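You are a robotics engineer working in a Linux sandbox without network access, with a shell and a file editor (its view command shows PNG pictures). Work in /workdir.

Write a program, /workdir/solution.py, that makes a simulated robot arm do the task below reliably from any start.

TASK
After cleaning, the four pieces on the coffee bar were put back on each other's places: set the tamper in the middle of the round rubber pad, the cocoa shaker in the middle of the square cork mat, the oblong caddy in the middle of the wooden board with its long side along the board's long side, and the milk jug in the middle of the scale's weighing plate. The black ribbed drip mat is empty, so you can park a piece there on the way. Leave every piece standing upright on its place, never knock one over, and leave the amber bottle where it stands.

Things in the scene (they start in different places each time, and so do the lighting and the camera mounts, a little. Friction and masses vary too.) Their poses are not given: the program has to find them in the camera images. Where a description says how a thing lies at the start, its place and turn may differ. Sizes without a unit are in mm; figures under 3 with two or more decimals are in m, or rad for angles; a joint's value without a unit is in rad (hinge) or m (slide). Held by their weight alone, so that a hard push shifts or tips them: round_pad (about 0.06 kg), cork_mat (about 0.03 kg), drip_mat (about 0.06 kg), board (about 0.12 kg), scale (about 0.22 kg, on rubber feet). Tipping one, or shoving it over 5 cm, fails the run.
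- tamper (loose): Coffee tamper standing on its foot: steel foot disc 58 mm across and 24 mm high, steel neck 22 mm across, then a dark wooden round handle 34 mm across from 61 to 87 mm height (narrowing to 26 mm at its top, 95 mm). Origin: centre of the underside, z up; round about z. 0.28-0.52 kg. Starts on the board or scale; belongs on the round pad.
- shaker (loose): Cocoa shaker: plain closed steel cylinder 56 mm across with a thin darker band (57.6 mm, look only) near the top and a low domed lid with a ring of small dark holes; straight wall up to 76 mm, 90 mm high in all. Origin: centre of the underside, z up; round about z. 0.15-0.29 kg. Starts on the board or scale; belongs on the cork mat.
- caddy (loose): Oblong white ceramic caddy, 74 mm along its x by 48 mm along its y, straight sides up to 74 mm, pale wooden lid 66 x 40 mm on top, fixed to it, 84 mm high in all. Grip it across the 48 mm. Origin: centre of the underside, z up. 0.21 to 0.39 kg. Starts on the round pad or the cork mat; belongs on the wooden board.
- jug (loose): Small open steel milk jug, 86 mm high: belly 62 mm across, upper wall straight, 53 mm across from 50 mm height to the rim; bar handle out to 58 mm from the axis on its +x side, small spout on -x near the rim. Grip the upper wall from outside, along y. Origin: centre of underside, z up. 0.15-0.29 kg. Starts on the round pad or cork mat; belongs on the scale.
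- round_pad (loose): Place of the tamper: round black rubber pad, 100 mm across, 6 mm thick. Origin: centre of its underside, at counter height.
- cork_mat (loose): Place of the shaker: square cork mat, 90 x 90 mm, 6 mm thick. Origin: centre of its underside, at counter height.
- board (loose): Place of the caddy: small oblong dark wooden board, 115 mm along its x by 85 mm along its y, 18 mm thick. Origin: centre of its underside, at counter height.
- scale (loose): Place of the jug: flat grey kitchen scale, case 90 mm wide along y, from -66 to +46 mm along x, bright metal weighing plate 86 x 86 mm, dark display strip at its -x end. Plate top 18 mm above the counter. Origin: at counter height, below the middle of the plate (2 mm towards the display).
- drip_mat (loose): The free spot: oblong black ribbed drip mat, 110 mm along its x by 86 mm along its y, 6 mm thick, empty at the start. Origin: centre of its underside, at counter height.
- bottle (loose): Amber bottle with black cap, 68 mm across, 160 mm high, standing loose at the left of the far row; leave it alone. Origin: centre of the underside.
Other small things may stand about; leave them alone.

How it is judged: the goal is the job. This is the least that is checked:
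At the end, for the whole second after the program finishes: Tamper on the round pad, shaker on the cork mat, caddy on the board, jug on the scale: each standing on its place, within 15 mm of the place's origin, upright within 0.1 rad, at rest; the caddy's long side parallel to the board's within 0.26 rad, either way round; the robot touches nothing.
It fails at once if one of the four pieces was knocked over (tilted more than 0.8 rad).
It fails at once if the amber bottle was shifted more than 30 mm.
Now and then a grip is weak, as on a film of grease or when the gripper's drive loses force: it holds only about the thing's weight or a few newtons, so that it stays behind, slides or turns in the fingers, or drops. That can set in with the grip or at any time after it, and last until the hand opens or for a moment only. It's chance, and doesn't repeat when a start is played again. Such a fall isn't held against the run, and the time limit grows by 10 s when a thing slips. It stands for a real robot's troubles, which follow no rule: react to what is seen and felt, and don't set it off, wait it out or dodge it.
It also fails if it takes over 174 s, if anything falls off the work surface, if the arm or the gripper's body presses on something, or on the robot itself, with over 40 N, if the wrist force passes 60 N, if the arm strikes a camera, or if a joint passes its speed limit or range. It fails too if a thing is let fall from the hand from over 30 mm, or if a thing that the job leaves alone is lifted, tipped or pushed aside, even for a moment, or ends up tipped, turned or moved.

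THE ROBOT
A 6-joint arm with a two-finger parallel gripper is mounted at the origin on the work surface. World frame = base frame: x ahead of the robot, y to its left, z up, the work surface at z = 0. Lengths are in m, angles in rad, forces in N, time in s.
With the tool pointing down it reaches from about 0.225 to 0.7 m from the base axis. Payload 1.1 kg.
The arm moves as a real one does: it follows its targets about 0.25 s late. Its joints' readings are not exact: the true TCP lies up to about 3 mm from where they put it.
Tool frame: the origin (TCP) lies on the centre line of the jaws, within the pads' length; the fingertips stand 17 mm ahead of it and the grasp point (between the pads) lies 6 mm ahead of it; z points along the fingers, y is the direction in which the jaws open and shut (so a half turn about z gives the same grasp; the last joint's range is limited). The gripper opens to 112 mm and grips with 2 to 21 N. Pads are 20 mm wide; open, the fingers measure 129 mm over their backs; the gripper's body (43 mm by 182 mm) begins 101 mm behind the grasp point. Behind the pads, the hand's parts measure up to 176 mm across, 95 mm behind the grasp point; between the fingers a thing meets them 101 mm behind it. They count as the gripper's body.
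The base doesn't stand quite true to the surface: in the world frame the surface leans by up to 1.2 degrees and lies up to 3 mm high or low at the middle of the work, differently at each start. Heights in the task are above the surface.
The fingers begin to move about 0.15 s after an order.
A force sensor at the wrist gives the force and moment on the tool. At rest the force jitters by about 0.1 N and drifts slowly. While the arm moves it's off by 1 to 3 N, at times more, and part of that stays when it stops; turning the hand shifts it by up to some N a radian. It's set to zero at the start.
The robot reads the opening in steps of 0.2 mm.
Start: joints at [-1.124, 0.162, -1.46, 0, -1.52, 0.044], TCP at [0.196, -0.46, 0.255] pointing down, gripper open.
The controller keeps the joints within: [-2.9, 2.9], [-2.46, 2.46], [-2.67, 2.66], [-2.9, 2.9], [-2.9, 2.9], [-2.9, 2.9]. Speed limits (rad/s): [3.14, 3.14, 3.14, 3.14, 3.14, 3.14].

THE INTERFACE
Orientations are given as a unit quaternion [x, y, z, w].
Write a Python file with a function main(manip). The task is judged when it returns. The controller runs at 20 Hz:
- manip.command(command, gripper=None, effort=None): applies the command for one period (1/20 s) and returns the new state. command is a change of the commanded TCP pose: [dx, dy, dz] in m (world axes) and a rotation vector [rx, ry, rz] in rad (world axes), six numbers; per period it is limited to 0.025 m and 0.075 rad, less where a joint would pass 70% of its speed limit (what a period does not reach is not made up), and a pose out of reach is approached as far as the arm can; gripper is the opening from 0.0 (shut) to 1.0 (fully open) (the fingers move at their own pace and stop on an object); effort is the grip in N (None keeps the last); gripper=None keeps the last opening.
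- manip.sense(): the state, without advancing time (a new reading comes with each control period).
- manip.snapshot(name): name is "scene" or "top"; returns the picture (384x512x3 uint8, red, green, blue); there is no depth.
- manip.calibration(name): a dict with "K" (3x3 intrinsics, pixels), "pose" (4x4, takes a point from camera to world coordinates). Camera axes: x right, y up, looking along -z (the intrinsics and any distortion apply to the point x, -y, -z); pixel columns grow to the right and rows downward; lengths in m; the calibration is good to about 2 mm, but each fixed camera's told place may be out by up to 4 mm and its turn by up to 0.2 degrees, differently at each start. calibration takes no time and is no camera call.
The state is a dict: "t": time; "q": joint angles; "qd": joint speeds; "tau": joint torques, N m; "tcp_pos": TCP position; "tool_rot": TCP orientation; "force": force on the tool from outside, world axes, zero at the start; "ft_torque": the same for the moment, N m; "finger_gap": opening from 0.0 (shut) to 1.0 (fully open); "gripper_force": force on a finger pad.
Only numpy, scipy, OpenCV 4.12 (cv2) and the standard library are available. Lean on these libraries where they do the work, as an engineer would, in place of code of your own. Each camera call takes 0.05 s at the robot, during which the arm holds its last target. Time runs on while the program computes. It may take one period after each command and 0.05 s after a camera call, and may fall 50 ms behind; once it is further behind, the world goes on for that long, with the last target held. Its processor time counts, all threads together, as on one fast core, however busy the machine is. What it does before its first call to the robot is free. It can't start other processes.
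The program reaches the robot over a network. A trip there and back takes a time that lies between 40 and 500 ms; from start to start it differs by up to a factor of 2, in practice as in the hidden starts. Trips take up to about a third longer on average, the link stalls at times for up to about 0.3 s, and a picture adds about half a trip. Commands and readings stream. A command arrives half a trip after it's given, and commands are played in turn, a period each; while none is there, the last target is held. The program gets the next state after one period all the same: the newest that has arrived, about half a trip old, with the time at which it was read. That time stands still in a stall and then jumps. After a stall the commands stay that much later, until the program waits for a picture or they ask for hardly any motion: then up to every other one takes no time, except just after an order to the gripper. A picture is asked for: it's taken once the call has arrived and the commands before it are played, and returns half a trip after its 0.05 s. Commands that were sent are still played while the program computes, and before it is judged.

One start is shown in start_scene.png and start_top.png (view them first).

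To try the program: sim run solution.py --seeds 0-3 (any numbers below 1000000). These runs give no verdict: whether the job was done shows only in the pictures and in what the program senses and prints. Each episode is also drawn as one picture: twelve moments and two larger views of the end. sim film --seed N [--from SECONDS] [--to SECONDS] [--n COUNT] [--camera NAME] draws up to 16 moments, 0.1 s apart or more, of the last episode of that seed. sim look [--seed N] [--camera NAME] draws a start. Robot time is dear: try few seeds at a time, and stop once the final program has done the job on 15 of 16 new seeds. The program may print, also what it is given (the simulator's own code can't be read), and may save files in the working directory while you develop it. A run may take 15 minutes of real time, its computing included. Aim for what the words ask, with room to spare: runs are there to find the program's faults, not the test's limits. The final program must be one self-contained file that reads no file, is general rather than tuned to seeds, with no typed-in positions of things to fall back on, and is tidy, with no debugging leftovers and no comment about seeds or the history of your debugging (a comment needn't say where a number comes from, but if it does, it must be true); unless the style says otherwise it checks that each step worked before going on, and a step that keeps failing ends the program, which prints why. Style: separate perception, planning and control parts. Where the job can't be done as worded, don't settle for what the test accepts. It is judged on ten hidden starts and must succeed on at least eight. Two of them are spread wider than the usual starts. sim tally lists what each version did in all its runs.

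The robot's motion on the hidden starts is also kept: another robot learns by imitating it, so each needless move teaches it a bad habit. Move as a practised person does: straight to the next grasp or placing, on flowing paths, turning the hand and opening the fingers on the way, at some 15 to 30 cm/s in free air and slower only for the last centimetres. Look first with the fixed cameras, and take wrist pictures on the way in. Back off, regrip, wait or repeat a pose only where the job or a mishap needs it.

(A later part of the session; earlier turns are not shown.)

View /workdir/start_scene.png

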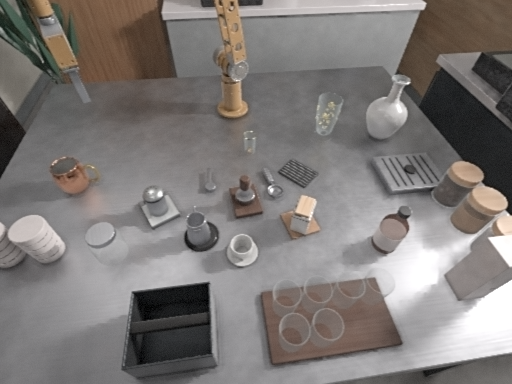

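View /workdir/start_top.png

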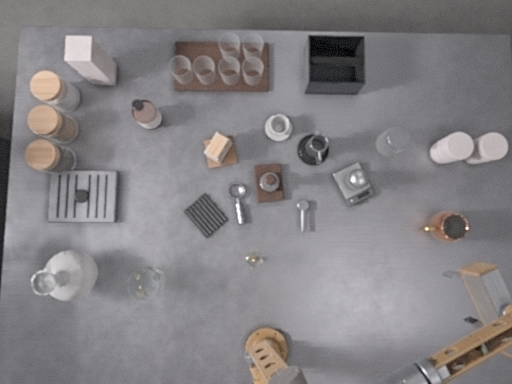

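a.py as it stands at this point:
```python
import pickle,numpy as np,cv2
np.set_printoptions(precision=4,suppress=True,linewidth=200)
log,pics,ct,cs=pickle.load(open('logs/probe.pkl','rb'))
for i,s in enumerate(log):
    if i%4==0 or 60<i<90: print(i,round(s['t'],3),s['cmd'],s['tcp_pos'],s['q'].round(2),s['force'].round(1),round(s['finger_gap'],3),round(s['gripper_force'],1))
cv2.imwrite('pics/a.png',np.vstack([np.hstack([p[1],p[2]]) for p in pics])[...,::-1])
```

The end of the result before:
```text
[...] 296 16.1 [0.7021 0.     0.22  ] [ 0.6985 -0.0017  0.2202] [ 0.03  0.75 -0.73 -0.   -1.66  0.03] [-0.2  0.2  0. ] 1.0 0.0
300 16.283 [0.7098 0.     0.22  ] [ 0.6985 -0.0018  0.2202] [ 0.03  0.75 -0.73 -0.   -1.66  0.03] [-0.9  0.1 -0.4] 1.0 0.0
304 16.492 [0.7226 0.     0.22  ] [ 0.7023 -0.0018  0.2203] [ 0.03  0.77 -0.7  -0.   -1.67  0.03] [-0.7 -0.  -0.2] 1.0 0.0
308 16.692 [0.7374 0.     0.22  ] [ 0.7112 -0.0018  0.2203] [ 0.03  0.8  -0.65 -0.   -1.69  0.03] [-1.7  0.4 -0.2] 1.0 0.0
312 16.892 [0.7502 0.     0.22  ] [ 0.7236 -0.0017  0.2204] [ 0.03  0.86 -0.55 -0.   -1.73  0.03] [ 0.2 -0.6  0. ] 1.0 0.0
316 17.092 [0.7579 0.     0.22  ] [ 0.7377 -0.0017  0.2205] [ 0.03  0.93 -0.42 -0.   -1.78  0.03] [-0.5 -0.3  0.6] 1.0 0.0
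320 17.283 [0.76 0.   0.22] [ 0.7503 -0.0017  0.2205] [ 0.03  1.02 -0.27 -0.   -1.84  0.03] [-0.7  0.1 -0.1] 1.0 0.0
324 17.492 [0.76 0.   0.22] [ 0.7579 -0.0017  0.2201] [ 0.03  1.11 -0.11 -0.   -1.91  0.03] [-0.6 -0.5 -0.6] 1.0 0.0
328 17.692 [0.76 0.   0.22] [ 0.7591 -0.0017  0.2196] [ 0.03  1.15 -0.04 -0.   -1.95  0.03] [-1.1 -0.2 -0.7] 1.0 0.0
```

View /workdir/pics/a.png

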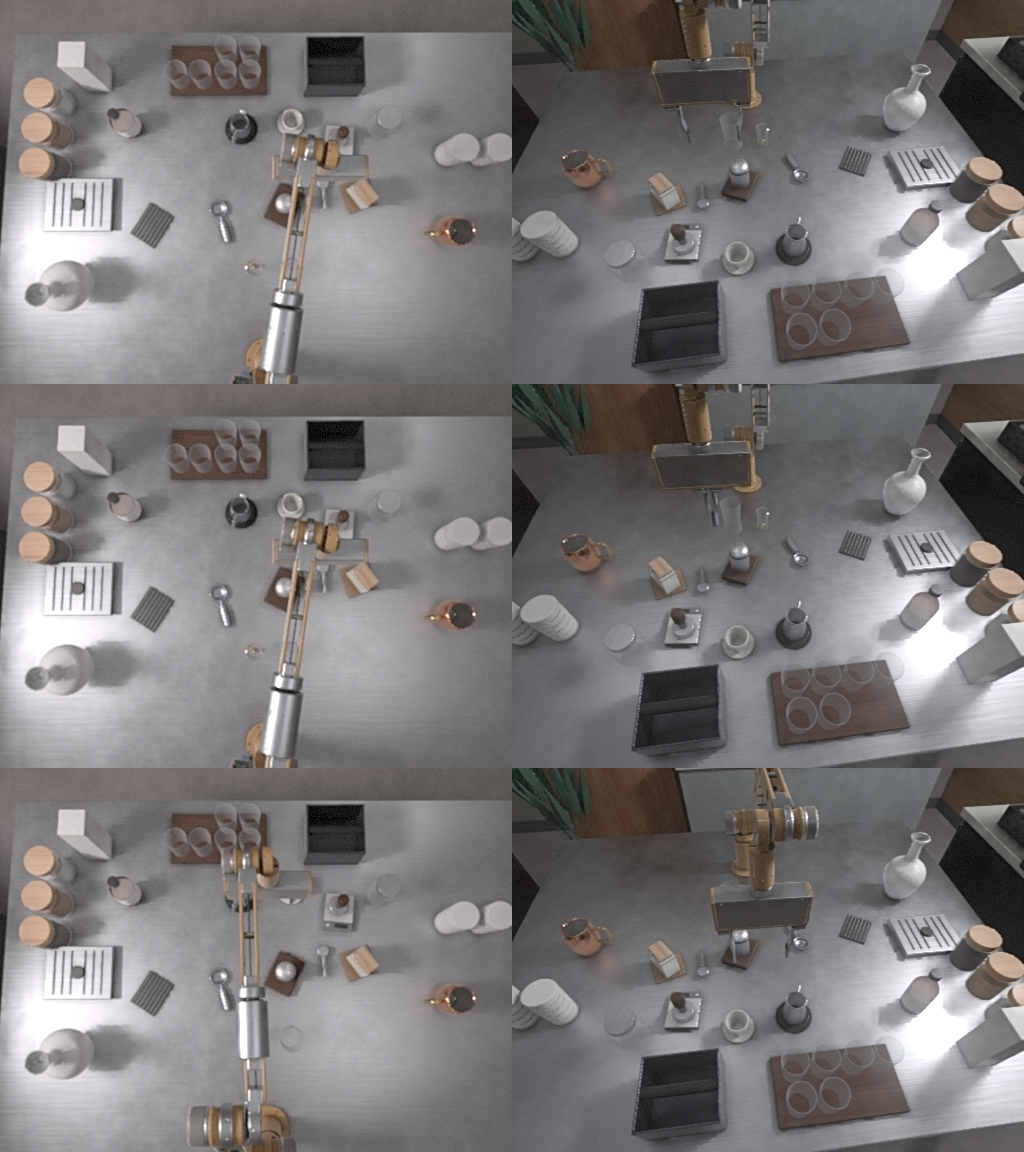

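```bash
cd /workdir; cat > a.py <<'E'
import pickle,numpy as np,cv2
ims=[]
for k in (1,5,6,13):
    d=pickle.load(open('data/g%03d.pkl'%k,'rb'))
    ims.append(cv2.resize(d['scene'][130:280,100:420],None,fx=5,fy=5,interpolation=cv2.INTER_CUBIC))
cv2.imwrite('pics/a.png',np.vstack(ims[:2])[...,::-1])
cv2.imwrite('pics/b.png',np.vstack(ims[2:])[...,::-1])
log,pics,ct,cs=pickle.load(open('logs/probe.pkl','rb'))
cv2.imwrite('pics/c.png',np.hstack([cv2.resize(p[2][40:170,130:260],None,fx=6,fy=6,interpolation=cv2.INTER_CUBIC) for p in pics[:2]])[...,::-1])
E
python3 a.py
```

View /workdir/pics/a.png

View /workdir/pics/b.png

View /workdir/pics/c.png

View /workdir/pics/film_17_0.png

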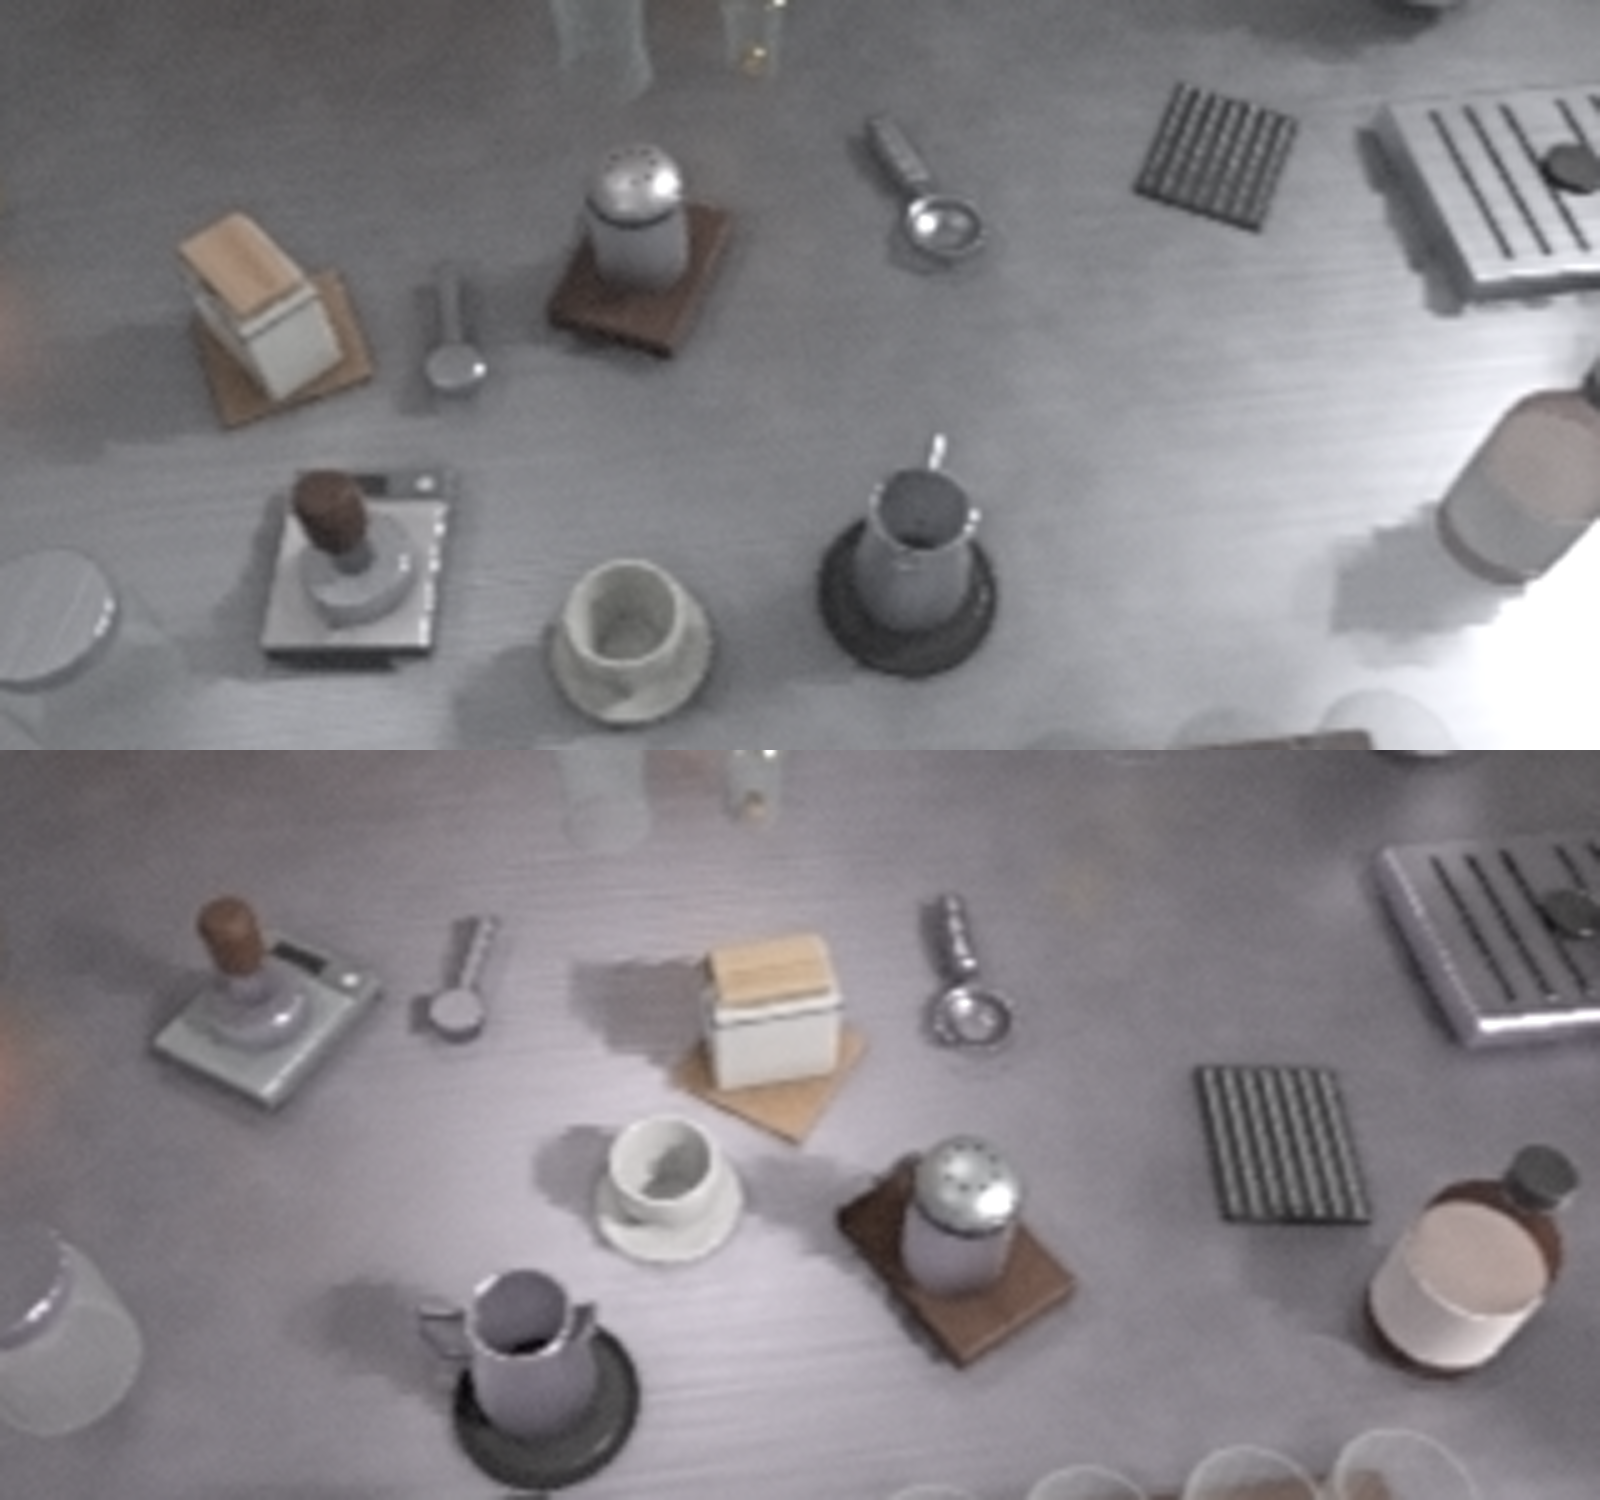

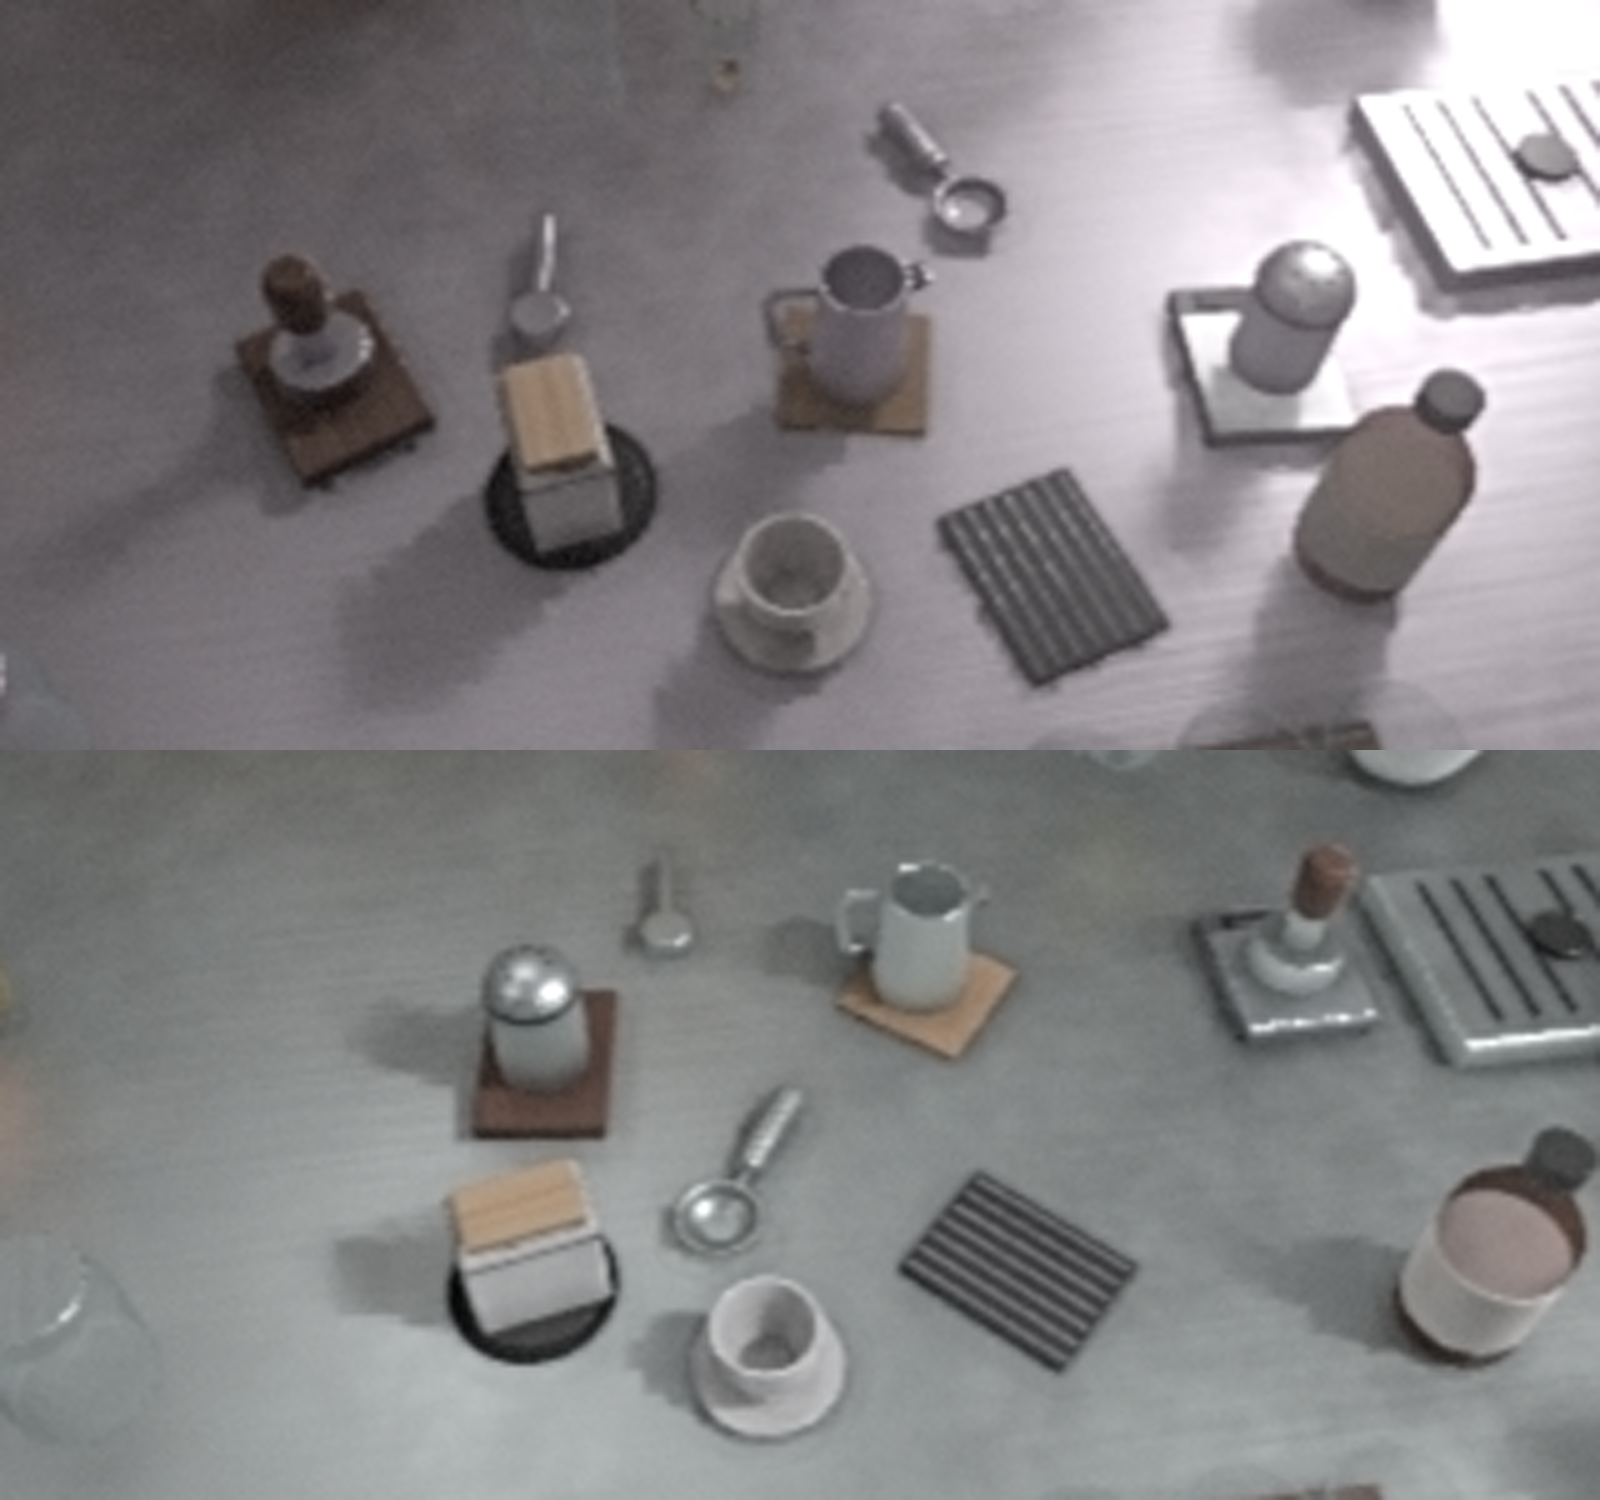

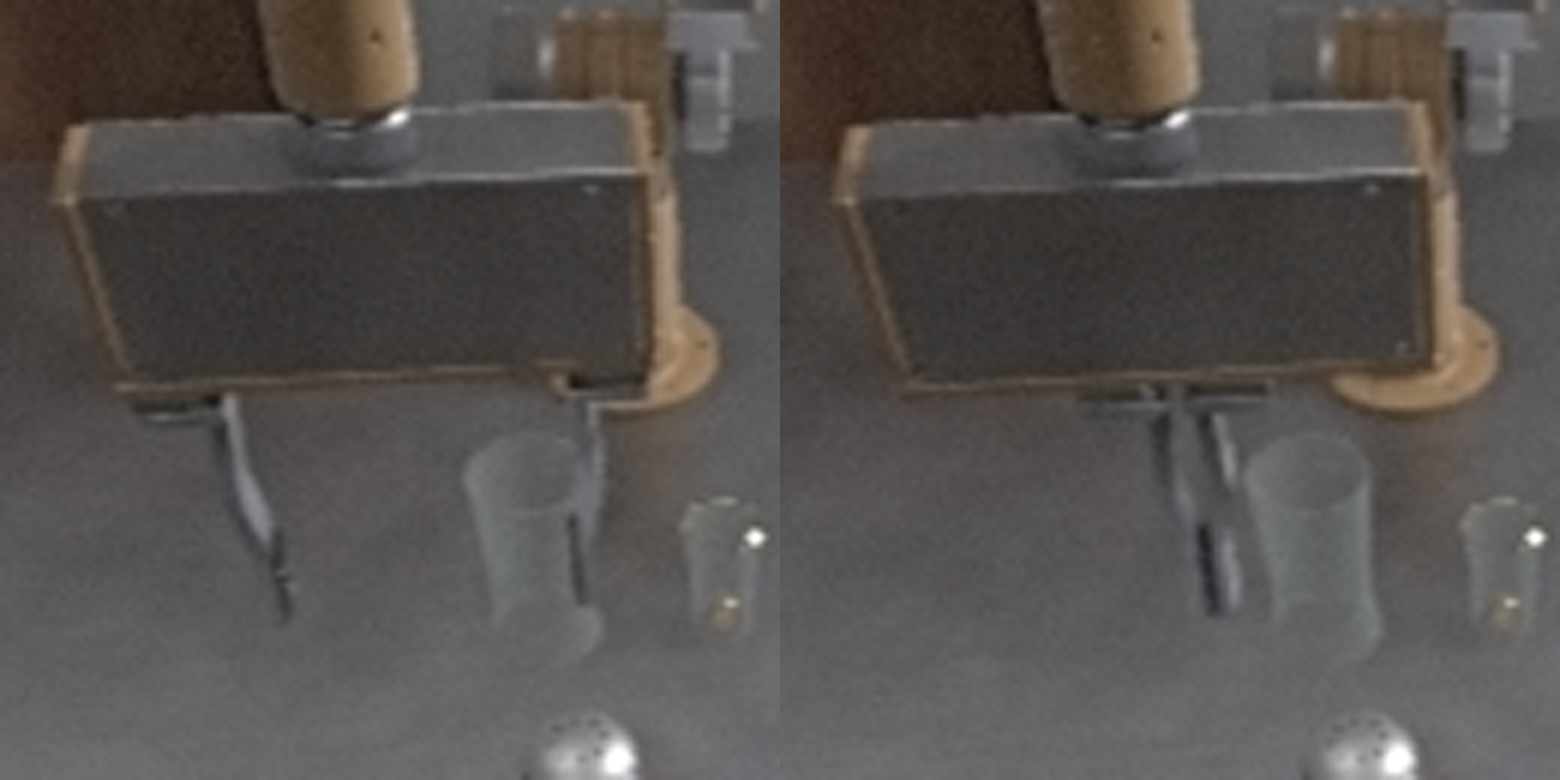

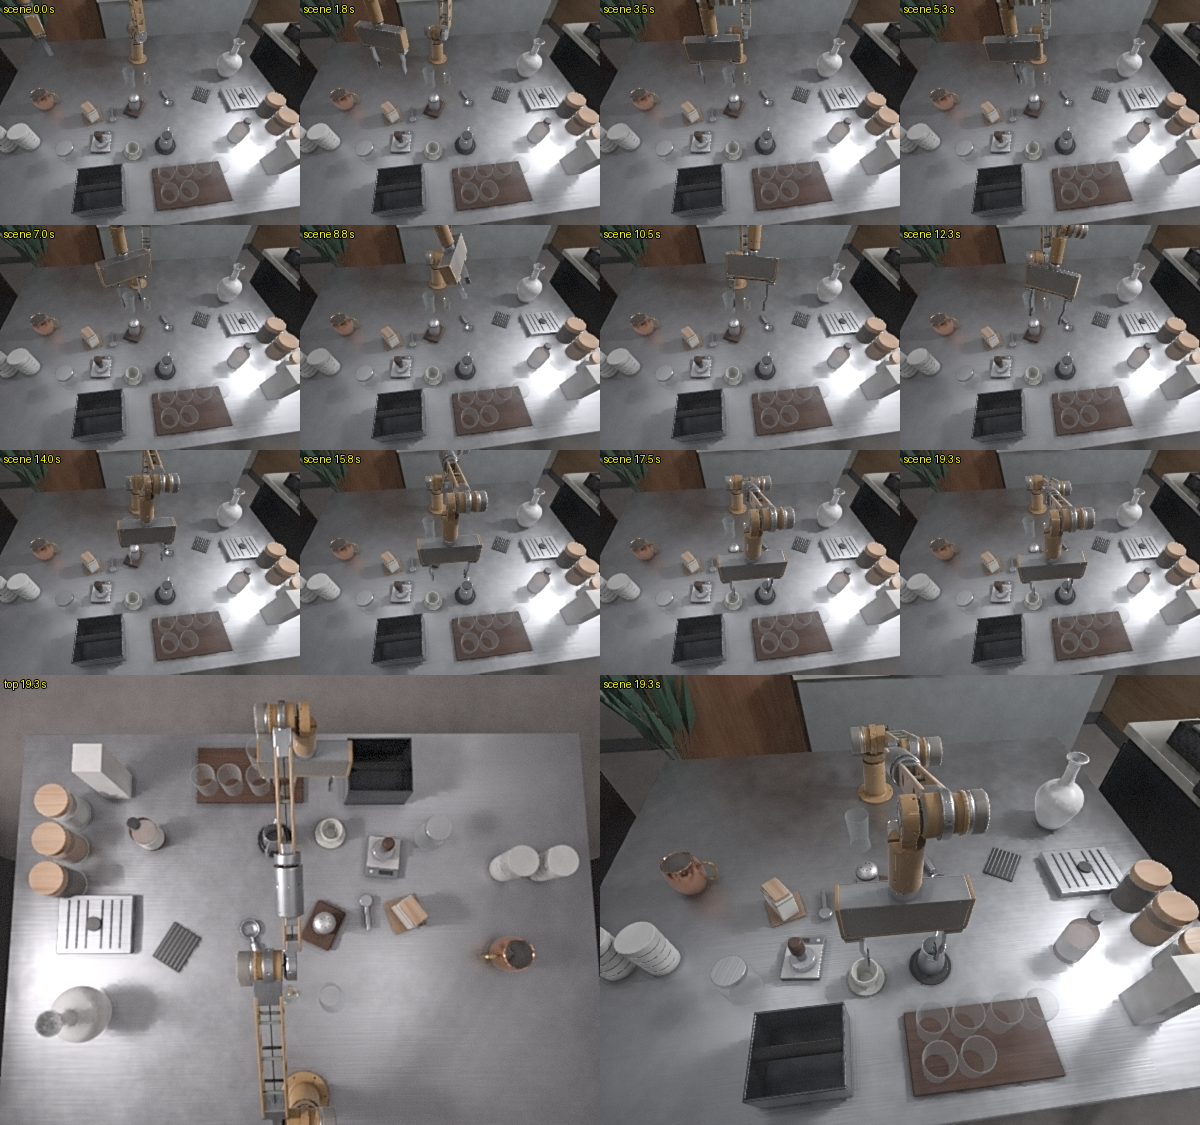

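```bash
cd /workdir; cat > perc.py <<'E'
from dataclasses import dataclass, field, replace
from itertools import permutations

import cv2
import numpy as np
from scipy.ndimage import maximum_filter
from scipy.optimize import least_squares
from scipy.spatial.transform import Rotation

cv2.setNumThreads(1)
MM = 1e-3


class Failure(Exception):
    """A step that cannot be made to work; the message says why."""


def wrap(angle, period=2 * np.pi):
    return (angle + period / 2) % period - period / 2


def turned(points, yaw):
    """Points (..., 3) turned about z; yaw broadcasts against the leading axes."""
    c, s = np.cos(yaw), np.sin(yaw)
    x, y = points[..., 0], points[..., 1]
    return np.stack(np.broadcast_arrays(c * x - s * y, s * x + c * y, points[..., 2]), axis=-1)


# ======================================================================================
# Shapes
# ======================================================================================

EDGE_STEP = 4 * MM


def sample_line(a, b):
    """Points along a straight edge, each with the edge's direction."""
    a, b = np.array(a, float), np.array(b, float)
    length = np.linalg.norm(b - a)
    n = max(1, round(length / EDGE_STEP))
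    points = a + (b - a) * ((np.arange(n) + 0.5) / n)[:, None]
    return np.hstack([points, np.tile((b - a) / length, (n, 1))])


def sample_ring(radius, z):
    a = np.linspace(0, 2 * np.pi, round(2 * np.pi * radius / EDGE_STEP), endpoint=False)
    return np.c_[radius * np.cos(a), radius * np.sin(a), z + 0 * a, -np.sin(a), np.cos(a), 0 * a]


class Box:
    """An upright box, sizes in mm; a flat one shows only its top outline."""

    def __init__(self, x0, x1, width, z0, z1, flat=False):
        self.low = np.array([x0, -width / 2, z0]) * MM
        self.high = np.array([x1, width / 2, z1]) * MM
        (x0, y0, z0), (x1, y1, z1) = self.low, self.high
        corners = [(x0, y0), (x1, y0), (x1, y1), (x0, y1)]
        sides = list(zip(corners, corners[1:] + corners[:1]))
        lines = [((*a, z), (*b, z)) for a, b in sides for z in ([z1] if flat else [z0, z1])]
        lines += [] if flat else [((*a, z0), (*a, z1)) for a in corners]
        self.samples = np.vstack([sample_line(*line) for line in lines])

    def contains(self, p):
        return np.all((p > self.low + 0.3 * MM) & (p < self.high - 0.3 * MM), axis=-1)

    def edges(self, eye):
        return self.samples


class Lathe:
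    """A solid of revolution: (radius, height) pairs in mm, and the heights that show a ring."""

    def __init__(self, profile, rings):
        self.r, self.z = np.array(profile, float).T * MM
        self.rings = [sample_ring(np.interp(z * MM, self.z, self.r), z * MM) for z in rings]

    def contains(self, p):
        radius = np.interp(p[..., 2], self.z, self.r, left=0, right=0)
        return np.hypot(p[..., 0], p[..., 1]) < radius - 0.5 * MM

    def edges(self, eye):
        """The rings, and the outline as seen from the eye."""
        parts = list(self.rings)
        bearing, distance = np.arctan2(eye[1], eye[0]), np.hypot(eye[0], eye[1]) + 1e-9
        for r0, r1, z0, z1 in zip(self.r, self.r[1:], self.z, self.z[1:]):
            grazing = (r0 + (r1 - r0) / (z1 - z0) * (eye[2] - z0)) / distance
            if abs(grazing) < 1 and distance > 0.15 * eye[2]:
                for a in bearing + np.array([-1, 1]) * np.arccos(grazing):
                    c, s = np.cos(a), np.sin(a)
                    parts.append(sample_line((r0 * c, r0 * s, z0), (r1 * c, r1 * s, z1)))
        return np.vstack(parts)


@dataclass(frozen=True)
class Shape:
    solids: tuple
    height: float
    radius: float            # of the circle that holds it, seen from above
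    period: float = 0.0      # the turn after which its solids look the same; 0 if round


SHAPES = {
    "round_pad": Shape((Lathe([(50, 0), (50, 5)], [4]),), 6 * MM, 50 * MM),
    "cork_mat": Shape((Box(-45, 45, 90, 0, 5, flat=True),), 6 * MM, 64 * MM, np.pi / 2),
    "drip_mat": Shape((Box(-55, 55, 86, 0, 4, flat=True),), 6 * MM, 70 * MM, np.pi),
    "board": Shape((Box(-57.5, 57.5, 85, 0, 18),), 18 * MM, 72 * MM, np.pi),
    "scale": Shape((Box(-66, 46, 90, 0, 15), Box(-41, 45, 86, 15, 18, flat=True)),
                   18 * MM, 80 * MM, 2 * np.pi),
    "tamper": Shape((Lathe([(29, 0), (29, 24)], [0, 24]),
                     Lathe([(11, 24), (11, 61)], [24]),
                     Lathe([(17, 61), (17, 87), (13, 95)], [61, 89])), 95 * MM, 29 * MM),
    "shaker": Shape((Lathe([(28, 0), (28, 76), (24, 83), (14, 88), (1, 90)], [0, 76]),),
                    90 * MM, 29 * MM),
    "caddy": Shape((Box(-37, 37, 48, 0, 74), Box(-33, 33, 40, 74, 84)), 84 * MM, 44 * MM, np.pi),
    "jug": Shape((Lathe([(30, 0), (31, 20), (26.5, 50), (26.5, 86)], [0, 86]),), 86 * MM, 58 * MM),
    "bottle": Shape((Lathe([(34, 0), (34, 105), (14, 135)], [0, 105]),
                     Lathe([(16, 140), (16, 160)], [140, 160])), 160 * MM, 34 * MM),
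}
JUG_HANDLE = np.vstack([sample_line(np.array(a) * MM, np.array(b) * MM) for a, b in [
    ((31, 0, 76), (55, 0, 76)), ((55, 0, 76), (55, 0, 30)), ((55, 0, 30), (35, 0, 30)),
    ((-30, 0, 82), (-42, 0, 86))]])

GOAL = {"tamper": "round_pad", "shaker": "cork_mat", "caddy": "board", "jug": "scale"}
PARKING = "drip_mat"
PLACES = (*GOAL.values(), PARKING)


@dataclass(frozen=True)
class Thing:
    """A shape standing in the counter's frame; pos is the middle of its underside."""
    name: str
    pos: np.ndarray
    yaw: float = 0.0
    score: float = 0.0       # how well its edges were seen

    @property
    def shape(self):
        return SHAPES[self.name]

    @property
    def top(self):
        return self.pos + [0, 0, self.shape.height]

    def local(self, points):
        return turned(points - self.pos, -self.yaw)

    def placed(self, edges):
        return np.hstack([turned(edges[:, :3], self.yaw) + self.pos, turned(edges[:, 3:], self.yaw)])

    def edges(self, eye):
        return self.placed(np.vstack([s.edges(self.local(eye)) for s in self.shape.solids]))

    def hides(self, points, eye):
        """Which of the points lie behind this thing, seen from the eye."""
        points, eye = self.local(points), self.local(eye)
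        rise = np.arange(2 * MM, self.shape.height - points[:, 2].min(), 3 * MM)
        slope = (eye - points) / (eye[2] - points[:, 2:])
        rays = points[:, None] + slope[:, None] * rise[:, None]
        return np.any([s.contains(rays).any(axis=1) for s in self.shape.solids], axis=0)


# ======================================================================================
# Perception
# ======================================================================================

class Camera:
    def __init__(self, K, pose):
        self.K, self.pose = np.array(K), np.array(pose)
        self.eye = self.pose[:3, 3]
        to_camera = np.diag([1, -1, -1]) @ np.linalg.inv(self.pose)[:3]
        self.matrix = np.vstack([self.K[:2] @ to_camera, np.zeros(4), to_camera[2]])

    def project(self, points):
        flat = np.ascontiguousarray(points, np.float32).reshape(-1, 1, 3)
        return cv2.perspectiveTransform(flat, self.matrix)[:, 0, :2].reshape(*points.shape[:-1], 2)


def edge_field(image, softness):
    """Edges as (cos 2a, sin 2a) of their normal's angle, scaled by a contrast between 0 and 1."""
    image = image.astype(np.float32)
    grey = image.mean(axis=2)
    level = cv2.blur(grey, (15, 15)) + 15
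    xx = xy = yy = 0
    for channel, sigma in ((grey, 0.7), (image[..., 0] - image[..., 2], 0.9)):
        channel = cv2.GaussianBlur(channel, (0, 0), sigma)
        gx, gy = (cv2.Scharr(channel, cv2.CV_32F, *d) / (32 * level) for d in ((1, 0), (0, 1)))
        xx, xy, yy = xx + gx * gx, xy + gx * gy, yy + gy * gy
    strength = np.sqrt(xx + yy) + 1e-6
    return np.dstack([xx - yy, 2 * xy]) / (strength * (strength + softness))[..., None]


def lookup(image, pixels):
    pixels = np.ascontiguousarray(pixels, np.float32)
    return cv2.remap(image, pixels, None, cv2.INTER_LINEAR)


class View:
    """One picture, prepared for matching edges of shapes against it."""

    def __init__(self, camera, image):
        self.camera, self.image = camera, image
        self.field = edge_field(image, 0.06)

    def visible(self, edges, blockers):
        for blocker in blockers:
            if len(edges):
                edges = edges[~blocker.hides(edges[:, :3], self.camera.eye)]
        return edges

    def support(self, edges, pivot, shifts, turns, field=None):
        """Summed edge contrast, and the edges' length in pixels, for each turn and shift."""
        field = self.field if field is None else field
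        points = turned(edges[:, :3] - pivot, turns[:, None]) + pivot
        ahead = points + MM * turned(edges[:, 3:], turns[:, None])
        along = self.camera.project(ahead) - self.camera.project(points)
        along = along[..., 0] + 1j * along[..., 1]
        length = np.abs(along) * EDGE_STEP / MM
        normal = -length * np.exp(2j * np.angle(along))
        pixels = self.camera.project(points[:, None] + shifts[:, None])
        seen = lookup(field, pixels.reshape(-1, len(edges), 2)).reshape(pixels.shape)
        match = seen[..., 0] * normal.real[:, None] + seen[..., 1] * normal.imag[:, None]
        return match.sum(axis=2), length.sum(axis=1)[:, None]


def near(thing, others, reach=0.2):
    return [o for o in others if o.name != thing.name and o.top[2] > thing.pos[2] + MM
            and np.linalg.norm(o.pos[:2] - thing.pos[:2]) < reach]


def fit(thing, views, others=(), reach=6 * MM, swing=0.1, fine=0.4 * MM):
    """The pose within reach and swing whose edges the views show best, by finer and finer grids."""
    blockers = near(thing, others)
    step = min(2 * MM, reach / 2)
    while True:
        offsets = np.arange(-round(reach / step), round(reach / step) + 1) * step
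        shifts = np.array([(x, y, 0) for x in offsets for y in offsets])
        turn_step = step / thing.shape.radius
        count = int(np.ceil(swing / turn_step)) if thing.shape.period else 0
        turns = np.arange(-count, count + 1) * turn_step
        total, length = np.zeros((len(turns), len(shifts))), 1e-6
        for view in views:
            edges = view.visible(thing.edges(view.camera.eye), [thing, *blockers])
            if len(edges):
                match, seen = view.support(edges, thing.pos, shifts, turns)
                total, length = total + match, length + seen
        score = total / length
        i, j = np.unravel_index(score.argmax(), score.shape)
        thing = replace(thing, pos=thing.pos + shifts[j], yaw=thing.yaw + turns[i], score=score[i, j])
        if step <= fine:
            return thing
        reach, swing, step = 1.2 * step, 0.8 * turn_step, 0.4 * step


def fit_handle(jug, views, others=()):
    """Turns the jug so that its thin handle and its spout lie on lines in the pictures."""
    turns = np.linspace(-np.pi, np.pi, 60, endpoint=False)
    score = np.zeros(len(turns))
    for view in views:
        lines = cv2.GaussianBlur(view.field, (0, 0), 1.0)
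        for i, yaw in enumerate(turns):
            edges = view.visible(replace(jug, yaw=yaw).placed(JUG_HANDLE), [jug, *near(jug, others)])
            if len(edges):
                match, length = view.support(edges, jug.pos, np.zeros((1, 3)), np.zeros(1), lines)
                score[i] += match[0, 0] - 0.1 * length[0, 0]
    return replace(jug, yaw=turns[score.argmax()]), score


class PlanView:
    """A picture laid onto the counter: edges, and colour relative to the counter around."""
    CELL = 3.5 * MM
    X, Y = np.meshgrid(np.arange(0.05, 0.87, CELL), np.arange(-0.75, 0.75, CELL), indexing="ij")

    def __init__(self, view):
        ground = np.dstack([self.X, self.Y, np.full_like(self.X, 0.01)])
        pixels = np.ascontiguousarray(view.camera.project(ground))
        image = cv2.remap(view.image, pixels, None, cv2.INTER_LINEAR, borderMode=cv2.BORDER_REPLICATE)
        counter = cv2.resize(cv2.medianBlur(image[::3, ::3].copy(), 23), image.shape[1::-1])
        ratio = np.log((image + 4.0) / (counter + 4.0)).astype(np.float32)
        self.light, self.warmth = ratio.mean(axis=2), ratio[..., 0] - ratio[..., 2]
        self.field = cv2.GaussianBlur(edge_field(image, 0.05), (0, 0), 0.7)

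    def likeness(self, name):
        """How much each cell has the colour of the named place, from 0 to 1."""
        def ramp(value, low, high):
            return np.clip((value - low) / (high - low), 0, 1)
        warm = ramp(self.warmth, 0.06, 0.2)
        return {"round_pad": ramp(-self.light, 0.2, 0.7) * (1 - warm),
                "drip_mat": ramp(-cv2.blur(self.light, (4, 4)), 0.1, 0.4) * (1 - warm),
                "cork_mat": warm * ramp(self.light, -0.6, -0.3),
                "board": warm * ramp(-self.light, 0.05, 0.3),
                "scale": 1 - warm}[name]

    @classmethod
    def templates(cls, name, yaw):
        """Kernels for a place's outline and for the part of its face that a piece leaves free."""
        thing, half = Thing(name, np.zeros(3), yaw), 24
        edges = thing.edges(np.array([0, 0, 1.0]))
        edges = edges[edges[:, 2] > 0.6 * thing.shape.height]
        outline = np.zeros((2 * half + 1, 2 * half + 1), complex)
        cells = np.rint(edges[:, :2] / cls.CELL).astype(int) + half
        np.add.at(outline, tuple(cells.T), -(edges[:, 4] + 1j * edges[:, 3]) ** 2 / len(edges))
        x, y = (np.indices(outline.shape) - half) * cls.CELL
        face = thing.shape.solids[0].contains(thing.local(np.dstack([x, y, 0 * x + 2 * MM])))
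        if name != PARKING:
            face &= np.hypot(x, y) > 35 * MM
        return [k.astype(np.float32) for k in (outline.real, outline.imag, face / face.sum())]


def place_candidates(name, plans, count):
    """The likeliest poses of a place anywhere within the arm's reach."""
    period = SHAPES[name].period
    yaws = np.arange(0, period, np.pi / 18) if period else np.zeros(1)
    likeness = np.mean([plan.likeness(name) for plan in plans], axis=0)
    maps = []
    for yaw in yaws:
        real, imag, face = PlanView.templates(name, yaw)
        outline = sum(cv2.dilate(cv2.filter2D(plan.field[..., 0], -1, real)
                                 + cv2.filter2D(plan.field[..., 1], -1, imag), np.ones((3, 3)))
                      for plan in plans) / len(plans)
        maps.append(outline * cv2.filter2D(likeness, -1, face))
    radius = np.hypot(PlanView.X, PlanView.Y)
    score = np.max(maps, axis=0) * ((radius > 0.2) & (radius < 0.79))
    found = []
    for _ in range(count):
        cell = np.unravel_index(score.argmax(), score.shape)
        x, y = PlanView.X[cell], PlanView.Y[cell]
        yaw = yaws[np.argmax([m[cell] for m in maps])]
        found.append(Thing(name, np.array([x, y, 0]), yaw, score[cell]))
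        score[np.hypot(PlanView.X - x, PlanView.Y - y) < 0.05] = 0
    return found
E
cat > t1.py <<'E'
import pickle,time,sys
from perc import *
for k in range(16):
    d=pickle.load(open('data/g%03d.pkl'%k,'rb')); t=time.process_time()
    views=[View(Camera(**d[n+'_cal']),d[n]) for n in ('top','scene')]
    plans=[PlanView(v) for v in views]
    print(k,end=' ')
    for n in PLACES:
        c=place_candidates(n,plans,2)
        print('%s (%.2f %.2f %4.0f) %.2f/%.2f'%(n[:4],*c[0].pos[:2],np.degrees(c[0].yaw),c[0].score,c[1].score),end=' | ')
    print(round(time.process_time()-t,2))
E
python3 t1.py
```

```text
0 roun (0.40 0.25    0) 0.33/0.06 | cork (0.40 -0.28   80) 0.32/0.17 | boar (0.53 -0.05    0) 0.33/0.05 | scal (0.60 -0.19  190) 0.39/0.33 | drip (0.61 -0.19   10) 0.37/0.20 | 3.62
1 roun (0.68 0.08    0) 0.38/0.09 | cork (0.48 -0.27   20) 0.27/0.12 | boar (0.45 -0.05  160) 0.28/0.06 | scal (0.40 0.33  330) 0.47/0.32 | drip (0.39 0.35  150) 0.42/0.18 | 3.55
2 roun (0.41 0.11    0) 0.45/0.11 | cork (0.60 0.26   60) 0.19/0.13 | boar (0.56 -0.06   10) 0.39/0.06 | scal (0.36 -0.31  320) 0.47/0.37 | drip (0.35 -0.31  140) 0.41/0.18 | 3.65
3 roun (0.46 -0.01    0) 0.32/0.07 | cork (0.58 0.06   60) 0.19/0.15 | boar (0.56 0.23  170) 0.33/0.07 | scal (0.66 -0.23   10) 0.39/0.37 | drip (0.39 -0.20  170) 0.33/0.13 | 3.34
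4 roun (0.44 -0.37    0) 0.22/0.07 | cork (0.51 0.30   60) 0.18/0.11 | boar (0.66 0.25   40) 0.32/0.08 | scal (0.66 -0.13  210) 0.40/0.38 | drip (0.68 -0.12   30) 0.42/0.13 | 3.69
5 roun (0.70 -0.12    0) 0.37/0.09 | cork (0.49 0.02   50) 0.23/0.18 | boar (0.64 0.11   30) 0.29/0.05 | scal (0.57 0.32  170) 0.38/0.35 | drip (0.59 0.31  170) 0.35/0.21 | 3.52
6 roun (0.59 -0.10    0) 0.30/0.10 | cork (0.53 0.08   80) 0.21/0.15 | boar (0.49 -0.24   20) 0.34/0.09 | scal (0.67 0.15  200) 0.44/0.35 | drip (0.68 0.16   20) 0.47/0.14 | 3.21
7 roun (0.67 -0.11    0) 0.40/0.10 | cork (0.48 0.31   80) 0.11/0.05 | boar (0.44 -0.35  170) 0.28/0.06 | scal (0.47 -0.11   10) 0.39/0.39 | drip (0.60 0.08  170) 0.41/0.18 | 3.49
8 roun (0.57 0.20    0) 0.28/0.07 | cork (0.48 -0.28   30) 0.20/0.14 | boar (0.61 -0.16    0) 0.38/0.05 | scal (0.69 0.10  340) 0.44/0.42 | drip (0.68 0.11  160) 0.39/0.15 | 3.62
9 roun (0.50 0.25    0) 0.28/0.12 | cork (0.44 -0.08   30) 0.23/0.11 | boar (0.66 0.19   20) 0.30/0.05 | scal (0.47 -0.25  330) 0.47/0.36 | drip (0.47 -0.25  150) 0.53/0.14 | 3.04
10 roun (0.40 -0.23    0) 0.19/0.05 | cork (0.70 0.17   30) 0.21/0.16 | boar (0.71 -0.05   30) 0.35/0.06 | scal (0.50 0.15  330) 0.40/0.38 | drip (0.49 0.16  150) 0.31/0.11 | 3.1
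11 roun (0.52 -0.05    0) 0.33/0.15 | cork (0.43 -0.30   60) 0.17/0.13 | boar (0.68 0.23   20) 0.34/0.08 | scal (0.55 -0.20    0) 0.45/0.31 | drip (0.54 -0.20    0) 0.54/0.16 | 2.99
12 roun (0.35 0.36    0) 0.19/0.11 | cork (0.68 0.09   60) 0.25/0.15 | boar (0.49 0.02  170) 0.27/0.07 | scal (0.44 -0.13   30) 0.47/0.35 | drip (0.42 -0.13   30) 0.48/0.19 | 3.1
13 roun (0.61 -0.13    0) 0.24/0.14 | cork (0.42 0.14   50) 0.24/0.13 | boar (0.45 -0.12  170) 0.32/0.07 | scal (0.64 0.15   40) 0.46/0.33 | drip (0.64 0.15   40) 0.54/0.13 | 3.56
14 roun (0.45 -0.27    0) 0.19/0.10 | cork (0.69 -0.07   20) 0.17/0.14 | boar (0.67 0.16    0) 0.18/0.04 | scal (0.43 0.23  320) 0.45/0.32 | drip (0.42 0.24  140) 0.44/0.17 | 3.14
15 roun (0.39 0.24    0) 0.39/0.11 | cork (0.58 -0.18   80) 0.21/0.17 | boar (0.64 0.29   30) 0.24/0.05 | scal (0.38 -0.28  190) 0.41/0.29 | drip (0.39 -0.28   10) 0.45/0.25 | 3.08
```

```bash
cd /workdir; python3 - <<'E'
s=open('perc.py').read()
i=s.index('class PlanView:')
s=s[:i]+'''class PlanView:
    """A picture laid onto the counter: edges, and colour relative to the counter around."""
    CELL = 4 * MM
    X, Y = np.indices((216, 384)) * CELL + np.array([0.02, -0.766])[:, None, None]

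    def __init__(self, view):
        ground = np.dstack([self.X, self.Y, np.full_like(self.X, 0.01)])
        pixels = np.ascontiguousarray(view.camera.project(ground))
        image = cv2.remap(view.image, pixels, None, cv2.INTER_LINEAR, borderMode=cv2.BORDER_REPLICATE)
        counter = cv2.resize(cv2.medianBlur(image[::3, ::3].copy(), 21), image.shape[1::-1])
        ratio = np.log((image + 4.0) / (counter + 4.0)).astype(np.float32)
        self.light, self.warmth = ratio.mean(axis=2), ratio[..., 0] - ratio[..., 2]
        edges = cv2.GaussianBlur(edge_field(image, 0.05), (0, 0), 0.6)
        self.edge_spectrum = fft.rfft2(edges.transpose(2, 0, 1))

    def likeness(self, name):
        """How much each cell has the colour of the named place, from 0 to 1."""
        def ramp(value, low, high):
            return np.clip((value - low) / (high - low), 0, 1)
        warm, light = ramp(self.warmth, 0.06, 0.2), cv2.blur(self.light, (3, 3))
        return {"round_pad": (1 - warm) * ramp(-self.light, 0.2, 0.7),
                "drip_mat": (1 - warm) * ramp(-light, 0.1, 0.4),
                "cork_mat": warm * ramp(self.light, -0.6, -0.3),
                "board": warm * ramp(-self.light, 0.05, 0.3),
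                "scale": (1 - warm) * ramp(light, -0.6, -0.25)}[name]

    @classmethod
    def template(cls, name, yaw):
        """Spectra of a place's outline and of the part of its face that a piece leaves free."""
        thing = Thing(name, np.zeros(3), yaw)
        edges = thing.edges(np.array([0, 0, 1.0]))
        edges = edges[edges[:, 2] > 0.6 * thing.shape.height]
        outline = np.zeros(cls.X.shape, complex)
        cells = np.rint(edges[:, :2] / cls.CELL).astype(int)
        np.add.at(outline, tuple(cells.T), -(edges[:, 4] + 1j * edges[:, 3]) ** 2 / len(edges))
        cells = np.mgrid[-22:23, -22:23].reshape(2, -1).T
        points = np.c_[cells * cls.CELL, np.full(len(cells), 2 * MM)]
        free = thing.shape.solids[0].contains(thing.local(points))
        if name != PARKING:
            free &= np.hypot(points[:, 0], points[:, 1]) > 35 * MM
        face = np.zeros(cls.X.shape)
        face[tuple(cells[free].T)] = 1 / free.sum()
        return fft.rfft2(np.float32([outline.real, outline.imag, face])).conj()


TEMPLATES = {name: [(yaw, PlanView.template(name, yaw))
                    for yaw in np.arange(0, max(SHAPES[name].period - 0.01, 0.01), np.pi / 18)]
             for name in PLACES}


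def place_candidates(name, plans, taken, count):
    """The likeliest poses of a place anywhere within the arm's reach, away from those taken."""
    colour = fft.rfft2(np.mean([plan.likeness(name) for plan in plans], axis=0))
    maps = []
    for _, spectra in TEMPLATES[name]:
        outline = sum(cv2.dilate(fft.irfft2((plan.edge_spectrum * spectra[:2]).sum(axis=0)), None)
                      for plan in plans) / len(plans)
        maps.append(outline * fft.irfft2(colour * spectra[2]))
    radius = np.hypot(PlanView.X, PlanView.Y)
    score = np.max(maps, axis=0) * ((radius > 0.2) & (radius < 0.79) & (PlanView.X > 0.1))
    for other in taken:
        score[np.hypot(PlanView.X - other.pos[0], PlanView.Y - other.pos[1]) < 0.08] = 0
    found = []
    for _ in range(count):
        cell = np.unravel_index(score.argmax(), score.shape)
        x, y = PlanView.X[cell], PlanView.Y[cell]
        yaw = TEMPLATES[name][np.argmax([m[cell] for m in maps])][0]
        found.append(Thing(name, np.array([x, y, 0]), yaw, score[cell]))
        score[np.hypot(PlanView.X - x, PlanView.Y - y) < 0.05] = 0
    return found
'''
s=s.replace("from scipy.ndimage import maximum_filter\n","from scipy import fft\n")
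open('perc.py','w').write(s)
E
cat > t1.py <<'E'
import pickle,time,sys
from perc import *
for k in range(16):
    d=pickle.load(open('data/g%03d.pkl'%k,'rb')); t=time.process_time()
    views=[View(Camera(**d[n+'_cal']),d[n]) for n in ('top','scene')]
    plans=[PlanView(v) for v in views]
    print(k,end=' '); taken=[]
    for n in ("board","drip_mat","round_pad","cork_mat","scale"):
        c=place_candidates(n,plans,taken,2); taken.append(c[0])
        print('%s (%.2f %.2f %4.0f) %.2f/%.2f'%(n[:4],*c[0].pos[:2],np.degrees(c[0].yaw),c[0].score,c[1].score), c[1].pos[:2].round(2) if n in('scale','cork_mat') else '',end=' | ')
    print(round(time.process_time()-t,2))
E
python3 t1.py
```

```text
0 boar (0.53 -0.05    0) 0.35/0.06  | drip (0.61 -0.19   10) 0.41/0.20  | roun (0.40 0.25    0) 0.32/0.05  | cork (0.40 -0.29   80) 0.31/0.18 [ 0.36 -0.54] | scal (0.41 0.59  180) 0.30/0.30 [0.57 0.14] | 0.29
1 boar (0.45 -0.05  160) 0.28/0.06  | drip (0.39 0.34  150) 0.46/0.22  | roun (0.68 0.08    0) 0.39/0.06  | cork (0.48 -0.27   20) 0.29/0.13 [ 0.35 -0.55] | scal (0.65 -0.23   80) 0.29/0.27 [0.44 0.58] | 0.34
2 boar (0.56 -0.06   10) 0.40/0.07  | drip (0.35 -0.31  140) 0.43/0.19  | roun (0.42 0.11    0) 0.45/0.07  | cork (0.60 0.26   60) 0.18/0.13 [ 0.37 -0.55] | scal (0.44 0.25  330) 0.35/0.27 [0.48 0.58] | 0.32
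3 boar (0.56 0.23  170) 0.33/0.08  | drip (0.38 -0.20  170) 0.36/0.15  | roun (0.46 -0.01    0) 0.33/0.06  | cork (0.58 0.06   70) 0.20/0.15 [ 0.36 -0.56] | scal (0.66 -0.22   10) 0.37/0.32 [0.47 0.58] | 0.33
4 boar (0.66 0.25   40) 0.31/0.08  | drip (0.68 -0.12   30) 0.45/0.16  | roun (0.44 -0.37    0) 0.21/0.06  | cork (0.51 0.30   60) 0.18/0.03 [0.58 0.28] | scal (0.52 -0.08  340) 0.37/0.33 [0.48 0.57] | 0.31
5 boar (0.64 0.11   30) 0.28/0.05  | drip (0.58 0.31  170) 0.37/0.23  | roun (0.70 -0.13    0) 0.39/0.10  | cork (0.49 0.02   60) 0.23/0.19 [ 0.36 -0.54] | scal (0.43 -0.29  320) 0.35/0.24 [0.47 0.51] | 0.25
6 boar (0.49 -0.23   20) 0.34/0.10  | drip (0.68 0.16   20) 0.50/0.16  | roun (0.59 -0.10    0) 0.30/0.11  | cork (0.53 0.08   80) 0.20/0.16 [ 0.35 -0.55] | scal (0.47 0.57    0) 0.32/0.29 [0.57 0.33] | 0.27
7 boar (0.44 -0.35  170) 0.28/0.07  | drip (0.60 0.08    0) 0.47/0.20  | roun (0.67 -0.11    0) 0.42/0.06  | cork (0.48 0.31   80) 0.11/0.03 [0.42 0.34] | scal (0.47 -0.11  280) 0.38/0.33 [0.48 0.57] | 0.32
8 boar (0.60 -0.16    0) 0.42/0.06  | drip (0.68 0.11  160) 0.40/0.17  | roun (0.57 0.20    0) 0.27/0.06  | cork (0.48 -0.28   30) 0.19/0.15 [ 0.35 -0.54] | scal (0.54 0.04   40) 0.39/0.29 [0.47 0.59] | 0.34
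9 boar (0.66 0.19   20) 0.31/0.06  | drip (0.47 -0.25  150) 0.57/0.16  | roun (0.50 0.25    0) 0.29/0.06  | cork (0.44 -0.08   40) 0.23/0.12 [ 0.37 -0.55] | scal (0.67 -0.11  290) 0.32/0.26 [0.42 0.59] | 0.32
10 boar (0.71 -0.05   30) 0.36/0.06  | drip (0.49 0.16  150) 0.35/0.13  | roun (0.40 -0.23    0) 0.19/0.05  | cork (0.70 0.17   30) 0.20/0.17 [ 0.35 -0.55] | scal (0.54 -0.05  210) 0.35/0.31 [0.48 0.57] | 0.34
11 boar (0.68 0.23   20) 0.35/0.08  | drip (0.54 -0.20    0) 0.61/0.16  | roun (0.51 -0.05    0) 0.32/0.07  | cork (0.43 -0.30   60) 0.16/0.14 [ 0.36 -0.55] | scal (0.42 0.57  180) 0.30/0.26 [0.47 0.57] | 0.33
12 boar (0.50 0.02    0) 0.30/0.07  | drip (0.42 -0.13   30) 0.52/0.22  | roun (0.35 0.35    0) 0.20/0.10  | cork (0.68 0.09   60) 0.24/0.16 [ 0.36 -0.55] | scal (0.58 -0.21   60) 0.33/0.27 [0.47 0.56] | 0.31
13 boar (0.45 -0.11  170) 0.33/0.07  | drip (0.64 0.15   40) 0.56/0.13  | roun (0.61 -0.13    0) 0.23/0.07  | cork (0.42 0.14   50) 0.25/0.14 [ 0.36 -0.55] | scal (0.45 0.39  270) 0.31/0.25 [0.42 0.57] | 0.31
14 boar (0.67 0.15    0) 0.21/0.04  | drip (0.42 0.24  140) 0.47/0.15  | roun (0.44 -0.27    0) 0.19/0.06  | cork (0.69 -0.07   20) 0.18/0.16 [ 0.36 -0.55] | scal (0.47 -0.00  340) 0.29/0.28 [0.42 0.59] | 0.33
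15 boar (0.64 0.29   30) 0.25/0.05  | drip (0.39 -0.28   10) 0.49/0.18  | roun (0.40 0.24    0) 0.39/0.06  | cork (0.58 -0.18   80) 0.20/0.18 [ 0.36 -0.54] | scal (0.42 0.57  180) 0.25/0.24 [0.45 0.11] | 0.35
```

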